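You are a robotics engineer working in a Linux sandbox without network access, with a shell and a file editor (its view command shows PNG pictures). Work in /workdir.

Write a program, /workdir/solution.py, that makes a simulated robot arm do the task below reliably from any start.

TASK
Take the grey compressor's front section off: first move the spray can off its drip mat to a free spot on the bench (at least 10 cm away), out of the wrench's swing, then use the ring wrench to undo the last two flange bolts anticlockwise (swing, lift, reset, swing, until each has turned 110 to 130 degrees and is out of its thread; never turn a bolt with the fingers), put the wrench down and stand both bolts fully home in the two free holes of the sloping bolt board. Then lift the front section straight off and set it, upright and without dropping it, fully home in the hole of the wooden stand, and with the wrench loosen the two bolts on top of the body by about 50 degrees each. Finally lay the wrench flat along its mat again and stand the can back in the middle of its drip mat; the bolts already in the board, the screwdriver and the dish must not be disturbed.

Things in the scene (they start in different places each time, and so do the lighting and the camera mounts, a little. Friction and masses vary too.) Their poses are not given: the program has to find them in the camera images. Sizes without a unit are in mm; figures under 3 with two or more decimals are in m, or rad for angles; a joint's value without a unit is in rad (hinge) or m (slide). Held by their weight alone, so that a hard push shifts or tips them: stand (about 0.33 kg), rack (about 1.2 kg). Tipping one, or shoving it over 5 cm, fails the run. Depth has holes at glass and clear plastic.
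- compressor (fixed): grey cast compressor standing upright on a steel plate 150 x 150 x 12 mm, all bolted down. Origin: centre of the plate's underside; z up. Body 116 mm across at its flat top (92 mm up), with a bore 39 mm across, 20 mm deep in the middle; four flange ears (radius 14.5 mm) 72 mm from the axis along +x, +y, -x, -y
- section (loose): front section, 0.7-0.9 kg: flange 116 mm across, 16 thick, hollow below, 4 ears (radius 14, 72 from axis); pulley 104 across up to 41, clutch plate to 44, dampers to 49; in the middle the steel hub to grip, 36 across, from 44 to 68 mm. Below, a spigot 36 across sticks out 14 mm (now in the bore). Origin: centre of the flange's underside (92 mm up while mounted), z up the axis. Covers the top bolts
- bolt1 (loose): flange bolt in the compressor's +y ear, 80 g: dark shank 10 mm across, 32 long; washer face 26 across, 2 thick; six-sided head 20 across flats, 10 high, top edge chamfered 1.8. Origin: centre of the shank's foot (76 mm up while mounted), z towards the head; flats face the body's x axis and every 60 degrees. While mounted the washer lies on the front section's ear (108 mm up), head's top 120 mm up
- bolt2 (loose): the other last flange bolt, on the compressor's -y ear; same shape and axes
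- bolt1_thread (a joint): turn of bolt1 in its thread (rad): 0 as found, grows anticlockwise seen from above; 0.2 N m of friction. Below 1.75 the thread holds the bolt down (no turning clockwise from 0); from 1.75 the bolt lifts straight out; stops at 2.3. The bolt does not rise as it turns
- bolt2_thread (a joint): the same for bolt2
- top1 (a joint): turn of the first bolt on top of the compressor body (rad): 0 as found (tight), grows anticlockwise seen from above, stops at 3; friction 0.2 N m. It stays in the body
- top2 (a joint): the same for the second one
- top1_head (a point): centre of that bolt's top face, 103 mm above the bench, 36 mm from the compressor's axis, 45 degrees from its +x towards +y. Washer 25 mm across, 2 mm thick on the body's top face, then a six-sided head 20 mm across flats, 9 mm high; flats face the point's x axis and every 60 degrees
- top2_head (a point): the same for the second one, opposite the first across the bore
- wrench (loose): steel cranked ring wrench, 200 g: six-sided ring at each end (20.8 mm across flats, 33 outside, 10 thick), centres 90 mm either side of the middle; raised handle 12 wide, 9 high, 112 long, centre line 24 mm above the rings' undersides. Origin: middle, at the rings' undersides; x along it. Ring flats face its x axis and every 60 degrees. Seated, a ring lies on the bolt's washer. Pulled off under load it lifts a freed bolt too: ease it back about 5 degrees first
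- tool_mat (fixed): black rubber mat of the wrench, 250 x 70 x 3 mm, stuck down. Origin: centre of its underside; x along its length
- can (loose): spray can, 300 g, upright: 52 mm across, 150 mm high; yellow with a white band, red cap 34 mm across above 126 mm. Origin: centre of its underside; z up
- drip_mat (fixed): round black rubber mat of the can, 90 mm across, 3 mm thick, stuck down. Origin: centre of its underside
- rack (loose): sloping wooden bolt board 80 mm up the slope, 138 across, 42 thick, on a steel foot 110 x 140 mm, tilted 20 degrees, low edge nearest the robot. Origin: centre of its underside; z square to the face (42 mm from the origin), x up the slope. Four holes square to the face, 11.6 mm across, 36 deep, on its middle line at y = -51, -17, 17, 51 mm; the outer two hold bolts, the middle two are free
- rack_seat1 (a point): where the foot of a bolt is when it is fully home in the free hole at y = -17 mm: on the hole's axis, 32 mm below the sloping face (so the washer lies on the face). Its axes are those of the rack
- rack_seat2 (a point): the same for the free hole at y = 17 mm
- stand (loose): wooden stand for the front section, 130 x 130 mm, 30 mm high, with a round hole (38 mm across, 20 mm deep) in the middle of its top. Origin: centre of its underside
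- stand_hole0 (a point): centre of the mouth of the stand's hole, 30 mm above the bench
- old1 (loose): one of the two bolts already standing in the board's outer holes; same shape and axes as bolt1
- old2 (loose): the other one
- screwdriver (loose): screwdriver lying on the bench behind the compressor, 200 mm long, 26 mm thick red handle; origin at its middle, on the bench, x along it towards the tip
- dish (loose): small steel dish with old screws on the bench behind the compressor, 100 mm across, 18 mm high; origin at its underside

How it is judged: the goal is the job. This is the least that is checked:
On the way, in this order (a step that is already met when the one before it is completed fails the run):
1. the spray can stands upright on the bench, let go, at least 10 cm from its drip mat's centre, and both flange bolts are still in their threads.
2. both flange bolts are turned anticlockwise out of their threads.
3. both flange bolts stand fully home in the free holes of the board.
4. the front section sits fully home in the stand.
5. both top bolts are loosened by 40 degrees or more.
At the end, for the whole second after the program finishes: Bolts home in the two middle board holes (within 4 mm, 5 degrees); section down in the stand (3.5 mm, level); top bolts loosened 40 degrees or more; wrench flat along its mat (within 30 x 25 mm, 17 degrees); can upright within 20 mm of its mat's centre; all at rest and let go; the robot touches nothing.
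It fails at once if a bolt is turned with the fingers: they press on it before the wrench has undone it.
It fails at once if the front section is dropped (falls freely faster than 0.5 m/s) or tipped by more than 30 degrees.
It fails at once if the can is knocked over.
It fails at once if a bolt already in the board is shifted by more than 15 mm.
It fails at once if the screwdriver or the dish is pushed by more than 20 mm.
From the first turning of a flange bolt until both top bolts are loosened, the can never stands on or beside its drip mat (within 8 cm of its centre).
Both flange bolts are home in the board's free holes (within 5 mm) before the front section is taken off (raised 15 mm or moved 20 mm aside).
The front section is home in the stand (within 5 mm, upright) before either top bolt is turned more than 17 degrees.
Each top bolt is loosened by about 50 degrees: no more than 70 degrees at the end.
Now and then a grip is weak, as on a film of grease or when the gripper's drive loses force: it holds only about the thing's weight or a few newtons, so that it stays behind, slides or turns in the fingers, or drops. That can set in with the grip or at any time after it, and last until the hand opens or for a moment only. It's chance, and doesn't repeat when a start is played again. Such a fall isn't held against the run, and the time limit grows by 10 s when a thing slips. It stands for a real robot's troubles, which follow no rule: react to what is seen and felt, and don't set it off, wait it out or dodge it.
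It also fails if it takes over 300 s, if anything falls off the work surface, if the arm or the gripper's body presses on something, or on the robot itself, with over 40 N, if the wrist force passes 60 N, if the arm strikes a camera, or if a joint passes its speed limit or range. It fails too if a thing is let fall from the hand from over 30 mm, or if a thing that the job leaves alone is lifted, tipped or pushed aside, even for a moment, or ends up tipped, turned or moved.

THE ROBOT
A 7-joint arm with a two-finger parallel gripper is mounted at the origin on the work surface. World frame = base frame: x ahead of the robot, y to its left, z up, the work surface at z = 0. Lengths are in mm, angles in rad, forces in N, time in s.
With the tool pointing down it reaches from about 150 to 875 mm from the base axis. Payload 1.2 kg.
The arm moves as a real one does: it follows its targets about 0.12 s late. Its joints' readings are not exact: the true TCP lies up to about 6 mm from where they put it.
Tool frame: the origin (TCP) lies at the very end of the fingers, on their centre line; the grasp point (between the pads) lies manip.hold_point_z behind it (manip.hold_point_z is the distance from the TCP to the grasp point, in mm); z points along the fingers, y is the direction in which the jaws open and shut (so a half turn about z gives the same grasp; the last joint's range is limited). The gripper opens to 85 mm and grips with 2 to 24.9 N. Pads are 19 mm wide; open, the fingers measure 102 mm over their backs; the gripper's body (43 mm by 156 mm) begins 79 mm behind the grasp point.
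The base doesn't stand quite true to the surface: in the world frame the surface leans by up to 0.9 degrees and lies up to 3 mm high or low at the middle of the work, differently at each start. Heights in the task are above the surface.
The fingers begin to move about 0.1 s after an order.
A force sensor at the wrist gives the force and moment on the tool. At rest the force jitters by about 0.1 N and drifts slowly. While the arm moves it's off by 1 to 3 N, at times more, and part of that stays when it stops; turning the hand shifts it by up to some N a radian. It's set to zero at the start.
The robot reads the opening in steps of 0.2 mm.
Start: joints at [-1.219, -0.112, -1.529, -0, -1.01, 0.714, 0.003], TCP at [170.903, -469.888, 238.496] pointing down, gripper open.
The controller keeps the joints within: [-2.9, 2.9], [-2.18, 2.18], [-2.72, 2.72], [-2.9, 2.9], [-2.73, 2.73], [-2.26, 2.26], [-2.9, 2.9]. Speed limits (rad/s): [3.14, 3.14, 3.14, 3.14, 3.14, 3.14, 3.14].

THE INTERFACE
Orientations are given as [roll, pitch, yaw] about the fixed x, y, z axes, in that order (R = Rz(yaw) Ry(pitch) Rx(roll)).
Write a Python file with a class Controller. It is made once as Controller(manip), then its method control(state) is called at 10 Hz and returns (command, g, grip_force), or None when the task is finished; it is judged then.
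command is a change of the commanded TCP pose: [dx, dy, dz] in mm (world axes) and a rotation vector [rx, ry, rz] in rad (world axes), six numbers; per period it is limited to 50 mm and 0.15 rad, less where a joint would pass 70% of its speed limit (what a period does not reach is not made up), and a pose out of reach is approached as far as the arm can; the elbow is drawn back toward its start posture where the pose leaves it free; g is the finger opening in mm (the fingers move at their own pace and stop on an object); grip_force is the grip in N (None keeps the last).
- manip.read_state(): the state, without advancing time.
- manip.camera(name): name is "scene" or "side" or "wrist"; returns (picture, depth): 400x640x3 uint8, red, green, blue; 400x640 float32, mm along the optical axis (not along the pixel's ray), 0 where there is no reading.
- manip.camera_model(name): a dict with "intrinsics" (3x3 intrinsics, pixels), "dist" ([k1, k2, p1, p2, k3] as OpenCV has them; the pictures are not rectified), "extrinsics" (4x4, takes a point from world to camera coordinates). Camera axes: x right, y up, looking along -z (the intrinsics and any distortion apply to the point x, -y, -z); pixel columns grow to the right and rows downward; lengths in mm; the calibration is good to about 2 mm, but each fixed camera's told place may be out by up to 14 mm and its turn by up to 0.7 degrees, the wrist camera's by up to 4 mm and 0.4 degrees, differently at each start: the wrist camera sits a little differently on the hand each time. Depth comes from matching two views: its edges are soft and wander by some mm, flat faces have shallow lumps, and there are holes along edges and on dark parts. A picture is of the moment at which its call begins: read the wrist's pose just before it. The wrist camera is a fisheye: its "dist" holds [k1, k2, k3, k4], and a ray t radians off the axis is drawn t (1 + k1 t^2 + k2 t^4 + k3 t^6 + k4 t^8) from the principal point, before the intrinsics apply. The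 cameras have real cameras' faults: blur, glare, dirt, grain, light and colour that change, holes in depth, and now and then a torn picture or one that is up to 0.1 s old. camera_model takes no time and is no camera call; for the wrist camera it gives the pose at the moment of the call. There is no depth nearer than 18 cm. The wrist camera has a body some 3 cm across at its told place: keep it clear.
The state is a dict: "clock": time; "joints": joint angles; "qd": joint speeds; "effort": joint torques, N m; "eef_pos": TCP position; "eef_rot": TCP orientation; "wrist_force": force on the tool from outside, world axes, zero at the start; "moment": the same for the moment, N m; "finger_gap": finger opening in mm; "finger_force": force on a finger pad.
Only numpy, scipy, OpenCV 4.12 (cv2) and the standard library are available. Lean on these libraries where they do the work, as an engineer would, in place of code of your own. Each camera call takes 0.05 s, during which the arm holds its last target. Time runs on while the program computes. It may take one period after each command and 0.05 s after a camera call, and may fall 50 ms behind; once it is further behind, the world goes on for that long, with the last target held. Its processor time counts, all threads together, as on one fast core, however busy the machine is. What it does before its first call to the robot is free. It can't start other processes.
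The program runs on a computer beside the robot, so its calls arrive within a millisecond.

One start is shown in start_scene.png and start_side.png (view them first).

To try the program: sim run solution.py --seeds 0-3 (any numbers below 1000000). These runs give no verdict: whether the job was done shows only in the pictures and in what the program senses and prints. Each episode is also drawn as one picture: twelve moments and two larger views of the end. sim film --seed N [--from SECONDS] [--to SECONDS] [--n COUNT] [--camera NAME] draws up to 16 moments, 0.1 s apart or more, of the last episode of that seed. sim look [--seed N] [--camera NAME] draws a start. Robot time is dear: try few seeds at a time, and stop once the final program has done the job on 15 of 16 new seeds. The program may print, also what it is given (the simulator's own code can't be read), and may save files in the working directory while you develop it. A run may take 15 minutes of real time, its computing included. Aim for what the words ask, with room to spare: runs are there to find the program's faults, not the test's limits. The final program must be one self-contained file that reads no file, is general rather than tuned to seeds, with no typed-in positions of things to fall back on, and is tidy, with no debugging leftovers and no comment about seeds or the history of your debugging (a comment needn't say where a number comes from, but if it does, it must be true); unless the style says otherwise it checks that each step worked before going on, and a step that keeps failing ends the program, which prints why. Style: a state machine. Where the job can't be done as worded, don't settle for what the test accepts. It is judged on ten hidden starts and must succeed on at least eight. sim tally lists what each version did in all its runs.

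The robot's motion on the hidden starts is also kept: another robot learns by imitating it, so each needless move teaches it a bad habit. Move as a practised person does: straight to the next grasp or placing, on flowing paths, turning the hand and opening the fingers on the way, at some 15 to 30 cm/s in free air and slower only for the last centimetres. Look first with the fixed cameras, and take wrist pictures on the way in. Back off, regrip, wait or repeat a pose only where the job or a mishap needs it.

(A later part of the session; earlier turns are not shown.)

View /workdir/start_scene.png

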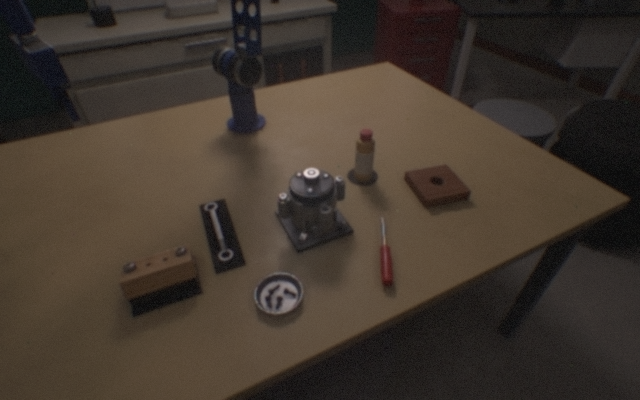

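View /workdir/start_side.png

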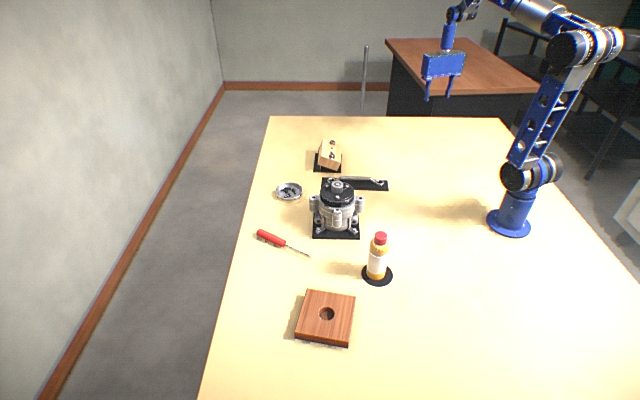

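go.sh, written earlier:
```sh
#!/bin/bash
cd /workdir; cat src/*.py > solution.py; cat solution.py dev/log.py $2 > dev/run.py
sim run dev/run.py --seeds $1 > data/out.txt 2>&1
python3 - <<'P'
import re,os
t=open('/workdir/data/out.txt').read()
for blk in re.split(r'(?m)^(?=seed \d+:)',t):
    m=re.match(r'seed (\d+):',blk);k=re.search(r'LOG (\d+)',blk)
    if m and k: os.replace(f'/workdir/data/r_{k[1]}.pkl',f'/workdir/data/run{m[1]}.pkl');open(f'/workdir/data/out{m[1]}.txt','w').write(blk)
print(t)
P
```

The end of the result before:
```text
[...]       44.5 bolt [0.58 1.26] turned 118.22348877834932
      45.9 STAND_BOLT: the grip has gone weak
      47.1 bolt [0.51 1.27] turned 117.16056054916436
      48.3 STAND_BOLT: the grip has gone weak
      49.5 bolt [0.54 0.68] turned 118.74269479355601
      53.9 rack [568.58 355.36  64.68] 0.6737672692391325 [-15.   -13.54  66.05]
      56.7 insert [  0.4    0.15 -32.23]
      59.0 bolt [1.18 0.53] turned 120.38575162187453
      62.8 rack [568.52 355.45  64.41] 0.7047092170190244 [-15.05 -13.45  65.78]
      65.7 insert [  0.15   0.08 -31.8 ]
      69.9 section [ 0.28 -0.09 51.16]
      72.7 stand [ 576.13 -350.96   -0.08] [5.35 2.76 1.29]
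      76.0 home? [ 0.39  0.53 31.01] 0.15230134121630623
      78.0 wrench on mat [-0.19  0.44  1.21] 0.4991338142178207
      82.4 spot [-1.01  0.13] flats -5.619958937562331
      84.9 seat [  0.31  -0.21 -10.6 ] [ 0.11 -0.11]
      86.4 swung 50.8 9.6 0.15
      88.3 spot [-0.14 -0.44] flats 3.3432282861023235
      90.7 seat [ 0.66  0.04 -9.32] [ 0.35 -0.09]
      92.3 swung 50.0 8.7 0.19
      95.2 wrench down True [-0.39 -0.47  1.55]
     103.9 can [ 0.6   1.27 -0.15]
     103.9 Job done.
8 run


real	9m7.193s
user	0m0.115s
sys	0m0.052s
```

```bash
cd /workdir; wc -l src/*; cat dev/go.sh; cat src/a_head.py src/b_geometry.py src/c_view.py
```

```bash
cd /workdir; cat src/d_find.py
```

```bash
cd /workdir; cat src/e_arm.py; cat dev/lib.py dev/log.py dev/t7.py dev/ed.py
```

```bash
cd /workdir; head -c 28000 src/f_job.py
```

```bash
cd /workdir; tail -c +28001 src/f_job.py; cat data/out7.txt; cat data/out12.txt
```

```text
   43 src/a_head.py
  109 src/b_geometry.py
  133 src/c_view.py
  369 src/d_find.py
  184 src/e_arm.py
  657 src/f_job.py
 1495 total
#!/bin/bash
cd /workdir; cat src/*.py | grep -v '^ *dbg(' > solution.py; cat src/*.py dev/log.py $2 > dev/run.py
sim run dev/run.py --seeds $1 > data/out.txt 2>&1
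python3 - <<'P'
import re,os
t=open('/workdir/data/out.txt').read()
for blk in re.split(r'(?m)^(?=seed \d+:)',t):
    m=re.match(r'seed (\d+):',blk);k=re.search(r'LOG (\d+)',blk)
    if m and k: os.replace(f'/workdir/data/r_{k[1]}.pkl',f'/workdir/data/run{m[1]}.pkl');open(f'/workdir/data/out{m[1]}.txt','w').write(blk)
print(t)
P
"""Takes the front section off the compressor: a state machine on top of vision and motion helpers.

Lengths are in mm, angles in rad, forces in N and moments in N m.
"""
from collections import Counter, deque, namedtuple
from dataclasses import dataclass
from enum import Enum, auto
from functools import cached_property
from itertools import product

import cv2
import numpy as np
from numpy.linalg import inv, norm
from scipy import ndimage
from scipy.spatial.transform import Rotation

DEG = np.pi / 180

# The robot
PERIOD = 0.1
START_POSITION, START_HEADING = (170.903, -469.888, 238.496), -1.222
FAST, CARRY, BRISK, NEAR, SLOW, CREEP, TOUCH = 290.0, 230.0, 160.0, 90.0, 45.0, 22.0, 11.0     # mm/s
ACCELERATION = 850.0
TURN_LEVER = 200.0          # mm of path that one radian of turning counts for
FULL_GRIP = 24.9
FULL_GAP = 85.0
FORCE_LIMIT = 22.0
MAX_SETBACKS = 4            # in any one state

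# The things; heights are above each thing's own origin
MAT_THICKNESS = 3.0
CAN_HEIGHT, CAN_WIDTH = 150.0, 52.0
BODY_TOP, CLUTCH_TOP, HUB_TOP, HUB_WIDTH = 92.0, 136.0, 160.0, 36.0
EAR_RADIUS, FLANGE_BOLT_TOP = 72.0, 120.0
TOP_BOLT_RADIUS, TOP_BOLT_TOP = 36.0, 103.0
BOLT_LENGTH, SHANK_LENGTH, BOLT_FLATS = 44.0, 32.0, 20.0
SPOT_RADIUS = 4.5           # the dark spot in the middle of a bolt's head
SPIGOT_LENGTH, STAND_HEIGHT = 14.0, 30.0
RING_OFFSET, HANDLE_HEIGHT, HANDLE_WIDTH = 90.0, 24.0, 12.0
RING_PLAY = 10.0 * DEG      # how far a centred ring turns before the bolt follows
GRIP_GIVE = 1.3 * DEG       # how far the wrench lags behind the hand under load
RACK_SLOPE = 20 * DEG
SIXTH = 60 * DEG


# ---------------------------------------------------------------- geometry

UP = np.array([0.0, 0.0, 1.0])
FLIP = np.diag([1.0, -1.0, -1.0, 1.0])      # told camera axes <-> OpenCV's
DOWN = np.diag([-1.0, 1.0, -1.0, 1.0])      # tool pointing down, its camera on the +x side


def pose_of(position=(0, 0, 0), rotvec=(0, 0, 0)):
    pose = np.eye(4)
    pose[:3, :3] = cv2.Rodrigues(np.array(rotvec, float))[0]
    pose[:3, 3] = position
    return pose


def upright(position, yaw=0.0):
    return pose_of(position, (0, 0, yaw))


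def hand_pose(position, heading):
    """Tool pointing down; `heading` is the direction from the fingers to the wrist camera."""
    return upright(position, heading) @ DOWN


def shifted(pose, offset):
    return pose_of(offset) @ pose


def apply(pose, points):
    return np.asarray(points, float) @ pose[:3, :3].T + pose[:3, 3]


def turn_between(start, end):
    """Rotation vector, in world axes, from one pose's orientation to another's."""
    return Rotation.from_matrix(end[:3, :3] @ start[:3, :3].T).as_rotvec()


def bearing(vector):
    return float(np.arctan2(vector[1], vector[0]))


def yaw_of(pose):
    return bearing(pose[:3, 0])


def heading_of(hand):
    return bearing(-hand[:3, 0])


def tilt_of(pose):
    return float(np.arccos(np.clip(pose[2, 2], -1, 1)))


def along(angle):
    return np.stack([np.cos(angle), np.sin(angle), 0 * angle], -1)


def wrap(angle, period=2 * np.pi):
    return (angle + period / 2) % period - period / 2


def nearest(angle, wanted, period):
    """The angle equivalent to `angle`, modulo `period`, that lies nearest to `wanted`."""
    return wanted + wrap(angle - wanted, period)


def fit_plane(points, chosen, bands):
    """Coefficients of z = a x + b y + c, refitted to the points within ever narrower bands."""
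    basis = np.c_[points[:, :2], np.ones(len(points))]
    for band in bands:
        plane = np.linalg.lstsq(basis[chosen], points[chosen, 2], rcond=None)[0]
        chosen = np.abs(points[:, 2] - basis @ plane) < band
    return plane


def rectangle(points):
    """Centre, length, width and direction of the smallest rectangle round points seen from above."""
    centre, (a, b), angle = cv2.minAreaRect(points[:, :2].astype(np.float32))
    return np.array(centre), max(a, b), min(a, b), (angle if a >= b else angle + 90) * DEG


# An outline is an array of rows (x, y, z, tx, ty, tz, shade): a point on an edge, the edge's
# direction, and +1 / -1 if the side to its left is the brighter / darker one (0 if not known).

def polyline(corners, shade=0, spacing=3.0, trim=1.5):
    rows = []
    corners = np.array(corners, float)
    for start, end in zip(corners[:-1], corners[1:]):
        length = norm(end - start)
        tangent = (end - start) / length
        for s in np.linspace(trim, length - trim, max(2, int(length / spacing))):
            rows.append([*(start + s * tangent), *tangent, shade])
    return np.array(rows)


def circle(centre, radius, shade=0, count=32, span=(0, 2 * np.pi)):
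    angles = span[0] + (np.arange(count) + 0.5) / count * (span[1] - span[0])
    return np.c_[centre + radius * along(angles), along(angles + np.pi / 2), np.full(count, shade)]


def hexagon(centre, flats, shade=0):
    corners = centre + flats / np.sqrt(3) * along((30 + 60 * np.arange(7)) * DEG)
    return polyline(corners, shade, spacing=1.5, trim=2.0)


def box(half_x, half_y, z, shade=0):
    signs = ((1, 1), (-1, 1), (-1, -1), (1, -1), (1, 1))
    return polyline([(sx * half_x, sy * half_y, z) for sx, sy in signs], shade, spacing=6.0, trim=4.0)


# ---------------------------------------------------------------- pictures

Fit = namedtuple("Fit", "pose support")     # support: share of the outline that lies on an edge


class Lens:
    """A camera's projection, and the rays of a thinned-out grid of its pixels."""

    def __init__(self, model, stride):
        self.matrix, self.dist = np.array(model["intrinsics"]), np.array(model["dist"], float)
        self.fisheye = len(self.dist) == 4
        self.stride = stride
        grid = np.stack(np.meshgrid(np.arange(0.0, 640, stride), np.arange(0.0, 400, stride)), -1)
        undistort = cv2.fisheye.undistortPoints if self.fisheye else cv2.undistortPoints
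        flat = undistort(grid.reshape(-1, 1, 2), self.matrix, self.dist).reshape(-1, 2)
        self.rays = np.c_[flat, np.ones(len(flat))]

    def project(self, points):
        flat = points[:, :2] / np.maximum(points[:, 2:], 1.0)
        if self.fisheye:
            return cv2.fisheye.distortPoints(flat[:, None], self.matrix, self.dist)[:, 0]
        rays = np.c_[flat, np.ones(len(flat))]
        return cv2.projectPoints(rays, np.zeros(3), np.zeros(3), self.matrix, self.dist)[0][:, 0]


class View:
    """One picture with its depth, the camera's pose and, for the wrist camera, the hand's."""

    def __init__(self, lens, camera, picture, depth, hand=None, gap=None):
        self.lens, self.camera, self.picture, self.depth = lens, camera, picture, depth
        self.hand, self.gap = hand, gap

    @cached_property
    def image(self):
        return cv2.GaussianBlur(cv2.medianBlur(self.picture, 3).astype(np.float32), (0, 0), 0.8)

    @cached_property
    def cloud(self):
        depth = self.depth[::self.lens.stride, ::self.lens.stride].ravel()
        points = apply(self.camera, self.lens.rays[depth > 0] * depth[depth > 0, None])
        if self.hand is None:
            return points
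        return points[self.hidden[::self.lens.stride, ::self.lens.stride].ravel()[depth > 0] == 0]

    @cached_property
    def hidden(self):
        """Mask of the pixels that the gripper covers."""
        mask = np.zeros(self.depth.shape, np.uint8)
        if self.hand is not None:
            for block in gripper_blocks(self.gap):
                self._cover(mask, apply(self.hand, block))
        return mask

    def _cover(self, mask, points):
        hull = cv2.convexHull(self.project(points).astype(np.int32))
        cv2.fillConvexPoly(mask, hull, 1)
        cv2.polylines(mask, [hull], True, 1, 7)

    def hide(self, points):
        """Also ignore the pixels covered by the convex hull of these points."""
        self._cover(self.hidden, points)

    def project(self, points):
        points = np.asarray(points, float)
        local = (points.reshape(-1, 3) - self.camera[:3, 3]) @ self.camera[:3, :3]
        return self.lens.project(local).reshape(points.shape[:-1] + (2,))

    def sees(self, pixels):
        column, row = np.moveaxis(np.rint(pixels).astype(int), -1, 0)
        inside = (column > 2) & (column < 637) & (row > 2) & (row < 397)
        return inside & (self.hidden[row.clip(0, 399), column.clip(0, 639)] == 0)

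    def colours(self, pixels):
        return cv2.remap(self.image, pixels.astype(np.float32), None, cv2.INTER_LINEAR,
                         borderMode=cv2.BORDER_REPLICATE)

    def rectify(self, pose, half, cell):
        """Grey picture of a square in the x-y plane of `pose`: x along its rows, y down its columns."""
        ticks = np.arange(-round(half / cell), round(half / cell) + 1) * cell
        x, y = np.meshgrid(ticks, ticks)
        return self.colours(self.project(apply(pose, np.stack([x, y, 0 * x], -1)))).mean(2)

    def edges(self, outline, pose, reach):
        """Search `reach` pixels to each side of an outline: edge pixels, normals, weights and contrasts."""
        pixels = self.project(apply(pose, outline[:, :3]))
        tangents = self.project(apply(pose, outline[:, :3] + 0.1 * outline[:, 3:6])) - pixels
        tangents /= norm(tangents, axis=1, keepdims=True) + 1e-12
        normals = np.c_[tangents[:, 1], -tangents[:, 0]]
        steps = np.arange(-reach - 2, reach + 3)
        lines = pixels[:, None] + steps[:, None] * normals[:, None]
        profile = np.log(sum(self.colours(lines + k * tangents[:, None]) for k in (-1.5, 0, 1.5)) / 3 + 60)
        slope = (profile[:, 2:] - profile[:, :-2]) / 2
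        shade = outline[:, 6:]
        strength = np.where(shade == 0, np.sqrt((slope ** 2).mean(2)), shade * slope.mean(2))
        inner = strength[:, 1:-1]
        peaks = inner * (inner >= strength[:, :-2]) * (inner >= strength[:, 2:]) * self.sees(lines[:, 2:-2])
        best = (peaks * np.exp(-0.5 * (steps[2:-2] / reach) ** 2)).argmax(1)
        rows = np.arange(len(best))
        before, top, after = (strength[rows, best + k] for k in range(3))
        fraction = np.clip(0.5 * (after - before) / np.maximum(2 * top - before - after, 1e-9), -0.5, 0.5)
        found = pixels + (best - reach + fraction)[:, None] * normals
        weights = np.clip((peaks[rows, best] - 0.003) / 0.012, 0, 1)
        return found, normals, np.where(self.sees(pixels), weights, np.nan), slope[rows, best + 1].mean(1)

    def fit(self, outline, guess, slack, reaches=(10, 5, 3)):
        """Move a pose until its outline lies on the picture's edges.

        `slack` is how far the guess may be off along and about its own axes (0 keeps one fixed).
        """
        axes = np.diag(slack)[np.flatnonzero(slack)]

        def posed(x):
            change = x[:-1] @ axes
            return guess @ pose_of(change[:3], change[3:])

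        x = np.zeros(len(axes) + 1)     # the last unknown: how far blur spreads light areas into dark ones
        unit = np.eye(len(x))
        for reach in reaches:
            found, normals, weights, contrasts = self.edges(outline, posed(x), reach)
            visible = np.count_nonzero(~np.isnan(weights))
            weights = np.nan_to_num(weights)
            trials = np.vstack([x, x + 1e-3 * unit])
            pixels = self.project([apply(posed(trial), outline[:, :3]) for trial in trials])
            misses = ((pixels - found) * normals).sum(2) - 0.7 * trials[:, -1:] * np.tanh(contrasts / 0.04)
            jacobian, step = (misses[1:] - misses[0]).T / 1e-3, 0 * x
            for scale in np.geomspace(reach, 0.8, 6):
                w = weights / (1 + ((misses[0] + jacobian @ step) / scale) ** 2) ** 2
                step = -np.linalg.solve(jacobian.T * w @ jacobian + unit, jacobian.T @ (w * misses[0]) + x)
            x = x + step
        on_edge = np.abs(misses[0] + jacobian @ step) < 1.5
        return Fit(posed(x), np.count_nonzero(on_edge & (weights > 0.2)) / max(visible, len(outline) / 4))
```

```text


# ---------------------------------------------------------------- the hand in its own camera

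def gripper_blocks(gap):
    """Convex point sets, in the tool frame, that together contain the gripper."""
    blocks = [[(x, y, z) for x in (-22, 22) for y in (y0, y0 + 40) for z in (-88, -110)]
              for y0 in (-80, -40, 0, 40)]
    profile = ((0, 0), (8, 0), (0, -28), (14, -52), (5, -90), (13, -90))
    for side in (-1, 1):
        blocks.append([(x, side * (gap / 2 + y), z) for x in (-9.5, 9.5) for y, z in profile])
        blocks.append([(x, side * (gap / 2 + y), z) for x in (-15, 15) for y in (5, 36) for z in (-78, -95)])
    return blocks


def find_fingers(view):
    """The hand's pose as the wrist camera sees it, from the open fingers against the bench."""
    edges = (((-9.9, 3.0, -1.5), (-9.9, 7.5, -1.5)), ((-8.8, 8.05, -3.5), (-8.8, 8.2, -29.5)),
             ((-8.8, 10.3, -34.5), (-8.8, 14.7, -51.5)), ((-8.8, 13.0, -56.5), (-8.8, 11.55, -74.5)),
             ((8.8, 5.65, -63.5), (8.8, 5.9, -56.5)), ((8.8, 6.8, -52.5), (8.8, 3.7, -39.5)),
             ((8.0, -0.45, -27.5), (8.0, -0.45, -4.5)), ((7.5, -0.4, -1.5), (-7.5, -0.4, -1.5)))
    outline = np.vstack([polyline((np.array(edge) + (0, view.gap / 2, 0)) * (1, side, 1), -side, 1.5, 1.0)
                         for edge in edges for side in (-1, 1)])
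    view.hidden[:] = 0
    return view.fit(outline, view.hand, (4, 4, 4, 0.005, 0.005, 0.008), (14, 9, 5, 3, 2))


# ---------------------------------------------------------------- finding things: fixed cameras

def survey(view):
    """Rough poses on the bench of the things that one fixed camera can make out, and all raised points."""
    points = view.cloud
    points = points[(points[:, 0] > 150) & (points[:, 0] < 880) & (np.abs(points[:, 1]) < 650)]
    plane = fit_plane(points, np.abs(points[:, 2]) < 35, (15, 8, 5))
    points[:, 2] -= points[:, :2] @ plane[:2] + plane[2]
    raised = points[(points[:, 2] > 14) & (points[:, 2] < 190)]
    found = {}
    for blob in sorted(blobs(raised, 5.0, 60), key=len):
        top = np.percentile(blob[:, 2], 97)
        centre, length, width, direction = rectangle(blob[blob[:, 2] > 0.55 * top])
        summit = np.median(blob[blob[:, 2] > top - 8], 0)[:2]
        if top > 120 and width > 100:
            found["compressor"] = upright((*summit, 0))
        elif top > 120 and width < 85:
            found["can"] = upright((*summit, 0))
        elif 50 < top < 110 and 115 < length < 180:
            found["rack"] = upright((*centre, 0), wrap(direction + np.pi / 2, np.pi))
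        elif 24 < top < 42 and width > 115 and length < 170:
            found["stand"] = upright((*centre, 0), direction)
    mat = find_dark_mat(view, plane)
    if mat is not None:
        found["tool_mat"] = mat
    return found, raised


def blobs(points, cell, least):
    """Split points into groups that touch when seen from above."""
    if len(points) < least:
        return []
    index = ((points[:, :2] - points[:, :2].min(0)) / cell).astype(int)
    grid = np.zeros(index.max(0) + 1, np.uint8)
    grid[tuple(index.T)] = 1
    labels = ndimage.label(cv2.dilate(grid, np.ones((2, 2), np.uint8)))[0][tuple(index.T)]
    return [points[labels == k] for k in np.flatnonzero(np.bincount(labels) >= least)]


def find_dark_mat(view, plane):
    """The best match on the bench for the wrench's mat: a dark oblong with a light border."""
    cell, half, middle = 5.0, 500.0, np.array([500.0, 0.0])
    bench = pose_of((*middle, plane @ (*middle, 1)), (plane[1], -plane[0], 0))
    grey = view.rectify(bench, half, cell)
    dark = np.clip(1 - grey / (cv2.medianBlur(grey.astype(np.uint8), 61) + 1.0), 0, 0.45).astype(np.float32)
    x, y = np.meshgrid(*2 * [np.arange(-31, 32) * cell])
    best, mat = 0.2, None
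    for yaw in np.arange(-90, 90, 6) * DEG:
        outside = np.maximum(np.abs(x * np.cos(yaw) + y * np.sin(yaw)) - 125,
                             np.abs(y * np.cos(yaw) - x * np.sin(yaw)) - 35)
        inner, border = outside < 0, (outside > 3) & (outside < 18)
        _, score, _, place = cv2.minMaxLoc(cv2.filter2D(dark, -1, inner / inner.sum() - border / border.sum()))
        if score > best:
            best, mat = score, upright((*(middle - half + cell * np.array(place)), 0), yaw)
    return mat


# ---------------------------------------------------------------- finding things: wrist camera
# Each finder refines a guess and returns None if the thing is not there.

def trusted(fit, support):
    return fit.pose if fit.support >= support else None


def points_near(view, pose, radius, low, high):
    """The depth points within a cylinder about a pose's z axis, in that pose's frame."""
    x, y, z = apply(inv(pose), view.cloud).T
    return np.c_[x, y, z][(x * x + y * y < radius ** 2) & (z > low) & (z < high)]


def onto_plane(pose, plane):
    """Lay a pose on a gently leaning plane that is given in its own frame."""
    return pose @ pose_of(plane[2] * UP, np.arctan((plane[1], -plane[0], 0)))


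def on_bench(view, guess):
    """Lay a pose that is roughly on the bench exactly on it."""
    points = points_near(view, guess, 190, -16, 14)[::4]
    if len(points) < 300:
        return guess
    return onto_plane(guess, fit_plane(points, np.abs(points[:, 2] - np.percentile(points[:, 2], 35)) < 4, (2, 1.2, 1)))


def biggest_blob(points, cell, least):
    return max(blobs(points, cell, least), key=len, default=None)


def find_spot(view, guess, reach):
    """The dark spot on a bolt's head, within `reach` of a pose's origin and in its x-y plane."""
    cell = SPOT_RADIUS / 9
    grey = np.log(cv2.GaussianBlur(view.rectify(guess, reach + 2 * SPOT_RADIUS, cell), (0, 0), 1.2) + 20)
    size = len(grey) - 36

    def ring(cells):
        corners = np.rint(18 + cells * along(np.arange(12) * 30 * DEG)).astype(int)
        return np.array([grey[y:y + size, x:x + size] for x, y, _ in corners])

    inner = ring(4.5)
    scores = np.sort(ring(13) - inner, 0)[:5].mean(0) - inner.std(0)
    summits = np.argwhere((scores == ndimage.maximum_filter(scores, 7)) & (scores > 0.02))
    for place in sorted(summits, key=lambda place: -scores[tuple(place)])[:3]:
        rough = guess @ pose_of((*(place[::-1] - size // 2) * cell, 0))
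        fit = view.fit(circle(0, SPOT_RADIUS, -1, 24), rough, (2, 2, 0, 0, 0, 0), (4, 3))
        if fit.support > 0.7 and np.abs((inv(guess) @ fit.pose)[:2, 3]).max() < reach:
            return fit.pose
    return None


def find_flats(view, head):
    """Direction of a flat of a bolt's head, from the six-fold pattern of its edges; good to a few degrees."""
    cell = 0.35
    rows, columns = np.gradient(np.log(view.rectify(head @ pose_of(-0.7 * UP), 12, cell) + 40))
    ticks = (np.arange(len(rows)) - len(rows) // 2) * cell
    radius = np.hypot(ticks, ticks[:, None])
    weights = np.clip(radius - 6.5, 0, 1) * np.clip(10.6 - radius, 0, 1) * np.hypot(rows, columns)
    return np.angle((weights * np.exp(6j * np.arctan2(rows, columns))).sum()) / 6


def find_can(view, guess):
    bench = on_bench(view, guess)
    cap = biggest_blob(points_near(view, bench, 70, CAN_HEIGHT - 8, CAN_HEIGHT + 10), 3.0, 40)
    if cap is None:
        return None
    rough = bench @ pose_of((*rectangle(cap)[0], np.median(cap[:, 2]) - CAN_HEIGHT))
    return view.fit(circle(CAN_HEIGHT * UP, 16), rough, (2, 2, 0, 0, 0, 0), (6, 3)).pose


def find_drip_mat(view, can):
    """The mat's top centre, from the part of its rim that shows round the can."""
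    view.hide(apply(can, np.vstack([circle(z * UP, CAN_WIDTH / 2)[:, :3] for z in (0, CAN_HEIGHT)])))
    return trusted(view.fit(circle(0, 45, -1, 60), can, (8, 8, 0, 0, 0, 0), (16, 8, 3)), 0.5)


def ring_outline(x, shade):
    centre = np.array([x, 0, 10.0])
    towards_handle = np.pi * (x > 0)
    span = (towards_handle + 30 * DEG, towards_handle + 330 * DEG)
    return np.vstack([circle(centre, 16.5, shade, 40, span), hexagon(centre, 20.8, -shade)])


def wrench_outline(shade):
    sides = [polyline([(54 * s, 6 * s, 26), (-54 * s, 6 * s, 26)], shade, 4.0) for s in (1, -1)]
    bends = [polyline([(55.3 * s, -4.5, 28.5), (55.3 * s, 4.5, 28.5)], 0, 0.6, 0.5) for s in (1, -1)]
    return np.vstack([ring_outline(RING_OFFSET, shade), ring_outline(-RING_OFFSET, shade), *sides, *bends])


def find_held_wrench(view, guess, slide):
    """The wrench between the pads, where it can pitch and slide a little."""
    pivot = pose_of(HANDLE_HEIGHT * UP)
    outline = wrench_outline(0)
    outline = outline[outline[:, 0] > -35]
    outline[:, :3] -= pivot[:3, 3]
    pose = trusted(view.fit(outline, guess @ pivot, (slide, 0.2, 0.2, 0.01, 0.04, 0.02), (9, 5, 3, 2)), 0.45)
    return None if pose is None else pose @ inv(pivot)


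def ridges(points):
    """The points that lie on something narrow, standing clear of what is on both sides of it."""
    cell = 2.5
    index = tuple(((points[:, :2] - points[:, :2].min(0)) / cell).astype(int).T)
    heights = np.zeros(np.max(index, 1) + 1, np.float32)
    np.maximum.at(heights, index, points[:, 2])
    heights = cv2.morphologyEx(heights, cv2.MORPH_CLOSE, np.ones((3, 3), np.uint8))
    ground = cv2.morphologyEx(heights, cv2.MORPH_OPEN, cv2.getStructuringElement(cv2.MORPH_ELLIPSE, (11, 11)))
    return points[points[:, 2] > cv2.dilate(ground, np.ones((3, 3), np.uint8))[index] + 18]


def find_wrench(view, guess):
    """The wrench, handle up, from the ridge that the handle makes in depth and then from its edges."""
    bench = on_bench(view, guess)
    points = points_near(view, bench, 220, -5, 175)
    best = Fit(None, 0.0)
    for blob in blobs(ridges(points), 3.0, 60) if len(points) else ():
        centre, length, width, direction = rectangle(blob)
        if not (80 < length < 230 and width < 42):
            continue
        direction = wrap(direction, np.pi)
        run = (blob[:, :2] - centre) @ along(direction)[:2]
        slope, _, height = fit_plane(np.c_[run, 0 * run, blob[:, 2]], np.abs(run) < 45, (4, 2, 2))
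        flat = abs(slope) < 0.03 and height < HANDLE_HEIGHT + 10
        if flat:
            slope, height = 0.0, HANDLE_HEIGHT + 4 + MAT_THICKNESS * (height > HANDLE_HEIGHT + 5.2)
        handle = bench @ upright((*centre, height), direction) @ pose_of(rotvec=(0, -np.arctan(slope), 0))
        for roll, slide in product((0,) if flat else (0, -0.35, 0.35, -0.7, 0.7), (0, -10, 10, -20, 20, -30, 30)):
            rough = handle @ pose_of(-4 * UP, (roll, 0, 0)) @ pose_of((slide, 0, -HANDLE_HEIGHT))
            fit = view.fit(wrench_outline(0), rough, (5, 3, 0, 0 if flat else 0.1, 0, 0.05))
            best = max(best, fit, key=lambda fit: fit.support)
            if best.support > 0.75:
                return best.pose
    return trusted(best, 0.6)


def find_tool_mat(view, wrench):
    """The top centre of the mat on which the wrench lies."""
    view.hide(apply(wrench, wrench_outline(0)[:, :3]))
    return trusted(view.fit(box(125, 35, 0, -1), wrench, (5, 5, 0, 0, 0, 0.1), (22, 14, 8, 4)), 0.4)


def ear_direction(view, section):
    """Direction of the section's ear that is nearest to the x axis of its rough pose."""
    ears = points_near(view, section, 88, 11, 32)
    ears = ears[norm(ears[:, :2], axis=1) > 68]
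    return np.angle(np.exp(4j * np.arctan2(ears[:, 1], ears[:, 0])).sum()) / 4 if len(ears) > 50 else None


def find_compressor(view, guess):
    """The assembled compressor: its axis from the clutch plate, its yaw from the ears and the two bolts."""
    bench = on_bench(view, guess)
    plate = biggest_blob(points_near(view, bench, 85, CLUTCH_TOP - 4, CLUTCH_TOP + 3), 12.0, 300)
    if plate is None:
        return None
    centre = rectangle(plate)[0]
    axis = view.fit(circle((CLUTCH_TOP - 3) * UP, 52, 0, 60), bench @ pose_of((*centre, 0)), (4, 4, 0, 0, 0, 0)).pose
    yaw = ear_direction(view, axis @ pose_of(BODY_TOP * UP))
    if yaw is None:
        return None
    for turn in (yaw, wrap(yaw + np.pi / 2, np.pi)):
        heads = [find_spot(view, axis @ pose_of(EAR_RADIUS * along(turn + quarter) + FLANGE_BOLT_TOP * UP), 10)
                 for quarter in (np.pi / 2, -np.pi / 2)]
        if all(head is not None for head in heads):
            left, right = (apply(inv(axis), head[:3, 3]) for head in heads)
            if abs(norm(left - right) - 2 * EAR_RADIUS) < 3.5:
                return axis @ upright((*(left + right)[:2] / 2, 0), bearing(left - right) - np.pi / 2)
    return None


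def find_loose_section(view, guess):
    """The front section wherever it rests, perhaps leaning, from its hub and the clutch plate round it."""
    bench = on_bench(view, guess)
    points = points_near(view, bench, 70, 50, HUB_TOP + 40)
    if len(points) < 100:
        return None
    section = bench @ pose_of(np.median(points[points[:, 2] > np.percentile(points[:, 2], 99) - 9], 0))
    drop = HUB_TOP - CLUTCH_TOP
    plate = points_near(view, section, 46, -drop - 18, -drop + 18)
    plate = plate[norm(plate[:, :2], axis=1) > 26]
    if len(plate) < 100:
        return None
    plane = fit_plane(plate, slice(None), (5, 3, 1.5, 1.5))
    section = onto_plane(section, plane + drop * UP) @ pose_of((BODY_TOP - HUB_TOP) * UP)
    yaw = ear_direction(view, section)
    return None if yaw is None else refine_section(view, section @ upright(0, yaw))


def section_outline(view, section):
    """The hub's top, the ears with their holes, and the pulley's rim where its side is out of sight."""
    parts = [circle((HUB_TOP - BODY_TOP) * UP, 17.7, 1, 40)]
    for angle in np.arange(4) * np.pi / 2:
        ear = EAR_RADIUS * along(angle) + 16 * UP
        parts += [circle(ear, 14, 0, 12, (angle - 1.5, angle + 1.5)), circle(ear, 5.7, 0, 10)]
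    pulley = circle(41 * UP, 52, 0, 60)
    eye = apply(inv(section), view.camera[:3, 3])
    return np.vstack([*parts, pulley[pulley[:, :2] @ eye[:2] < 52 ** 2]])


def refine_section(view, guess):
    return trusted(view.fit(section_outline(view, guess), guess, (3, 3, 0, 0, 0, 0.03)), 0.4)


def find_held_section(view, in_hand):
    """The section's pose in the tool frame; it can slide down between the pads and swing about them."""
    pads = pose_of(-7 * UP)
    outline, frame = section_outline(view, view.hand @ in_hand), inv(pads) @ in_hand
    outline[:, :6] = np.c_[apply(frame, outline[:, :3]), outline[:, 3:6] @ frame[:3, :3].T]
    fits = [view.fit(outline, view.hand @ pads @ pose_of(slid * UP), (0.4, 0.1, 4, 0, 0.04, 0.02), (10, 6, 4, 3))
            for slid in (0, 7)]
    found = trusted(max(fits, key=lambda fit: fit.support), 0.4)
    return None if found is None else inv(view.hand) @ found @ frame


def hide_section(view, section):
    """Mask a held section: its round body and its four ears."""
    view.hide(apply(section, np.vstack([circle(0, 59), circle(42 * UP, 53)])[:, :3]))
    for ear in along(np.arange(4) * np.pi / 2):
        rims = [circle(r * ear + z * UP, 15, 0, 12) for z in (0, 16) for r in (55, EAR_RADIUS)]
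        view.hide(apply(section, np.vstack(rims)[:, :3]))


def rack_marks():
    holes = [circle(np.array([0, y, 0]), 5.8, -1, 28) for y in (-17, 17)]
    spots = [circle(np.array([0, y, BOLT_LENGTH - SHANK_LENGTH]), SPOT_RADIUS, -1, 8) for y in (-51, 51)]
    return np.vstack(holes + spots)


def level_with_face(view, face):
    """Shift the board's face along its normal onto the depth points."""
    points = points_near(view, face, 36, -5, 5)
    return face @ pose_of(np.median(points[:, 2]) * UP) if len(points) > 150 else face


def find_rack(view, guess):
    """The centre of the board's sloping face, with the board's axes."""
    bench = on_bench(view, guess)
    points = biggest_blob(points_near(view, bench, 110, 36, 100), 4.0, 500)
    if points is None:
        return None
    slope = pose_of(rotvec=(0, -RACK_SLOPE, 0))
    depth = points @ slope[:3, 2]
    plane = fit_plane(points, np.abs(depth - np.median(depth)) < 5, (3, 2, 1.5))
    points = points[np.abs(points[:, :2] @ plane[:2] + plane[2] - points[:, 2]) < 2]
    centre, _, _, direction = rectangle(points)
    face = bench @ upright((*centre, plane @ (*centre, 1)), nearest(direction, bearing(plane), np.pi / 2)) @ slope
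    outline = np.vstack([rack_marks(), box(40, 69, 0)])
    fits = [view.fit(outline, face @ pose_of((0, slide, 0)), (4, 4, 0, 0, 0, 0.03)) for slide in (0, -8, 8)]
    face = inv(bench) @ max(fits, key=lambda fit: fit.support).pose
    return refine_rack(view, bench @ upright(face[:3, 3], bearing(face[:3, 1]) - np.pi / 2) @ slope)


def bolt_stands_at(view, head):
    return len(points_near(view, head, 8, -4, 4)) > 30


def hide_bolt(view, head):
    """Mask a held bolt."""
    rims = [circle(-depth * UP, radius, 0, 12) for depth, radius in ((0, 11), (11, 13), (BOLT_LENGTH, 5))]
    view.hide(apply(head, np.vstack(rims)[:, :3]))


def refine_rack(view, face):
    return trusted(view.fit(rack_marks(), level_with_face(view, face), (3, 3, 0, 0, 0, 0.005), (8, 4, 3)), 0.5)


def stand_outline(view, stand):
    """The hole's rim and the stand's silhouette: a side that faces the camera ends on the bench."""
    eye = apply(inv(stand), view.camera[:3, 3])
    square = box(65, 65, STAND_HEIGHT)
    square[np.cross(square[:, 3:6], UP) @ eye > 65, 2] = 0
    return np.vstack([square, circle(STAND_HEIGHT * UP, 19, 0, 48)])


def refine_stand(view, guess):
    return trusted(view.fit(stand_outline(view, guess), guess, (2, 2, 0, 0, 0, 0.005), (8, 4, 2)), 0.4)


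def find_stand(view, guess):
    bench = on_bench(view, guess)
    top = biggest_blob(points_near(view, bench, 120, STAND_HEIGHT - 4, STAND_HEIGHT + 4), 3.0, 500)
    if top is None:
        return None
    centre, _, _, direction = rectangle(top)
    rough = bench @ upright((*centre, np.median(top[:, 2]) - STAND_HEIGHT), direction)
    return trusted(view.fit(stand_outline(view, rough), rough, (4, 4, 0.3, 0, 0, 0.04), (14, 8, 4, 3)), 0.5)
```

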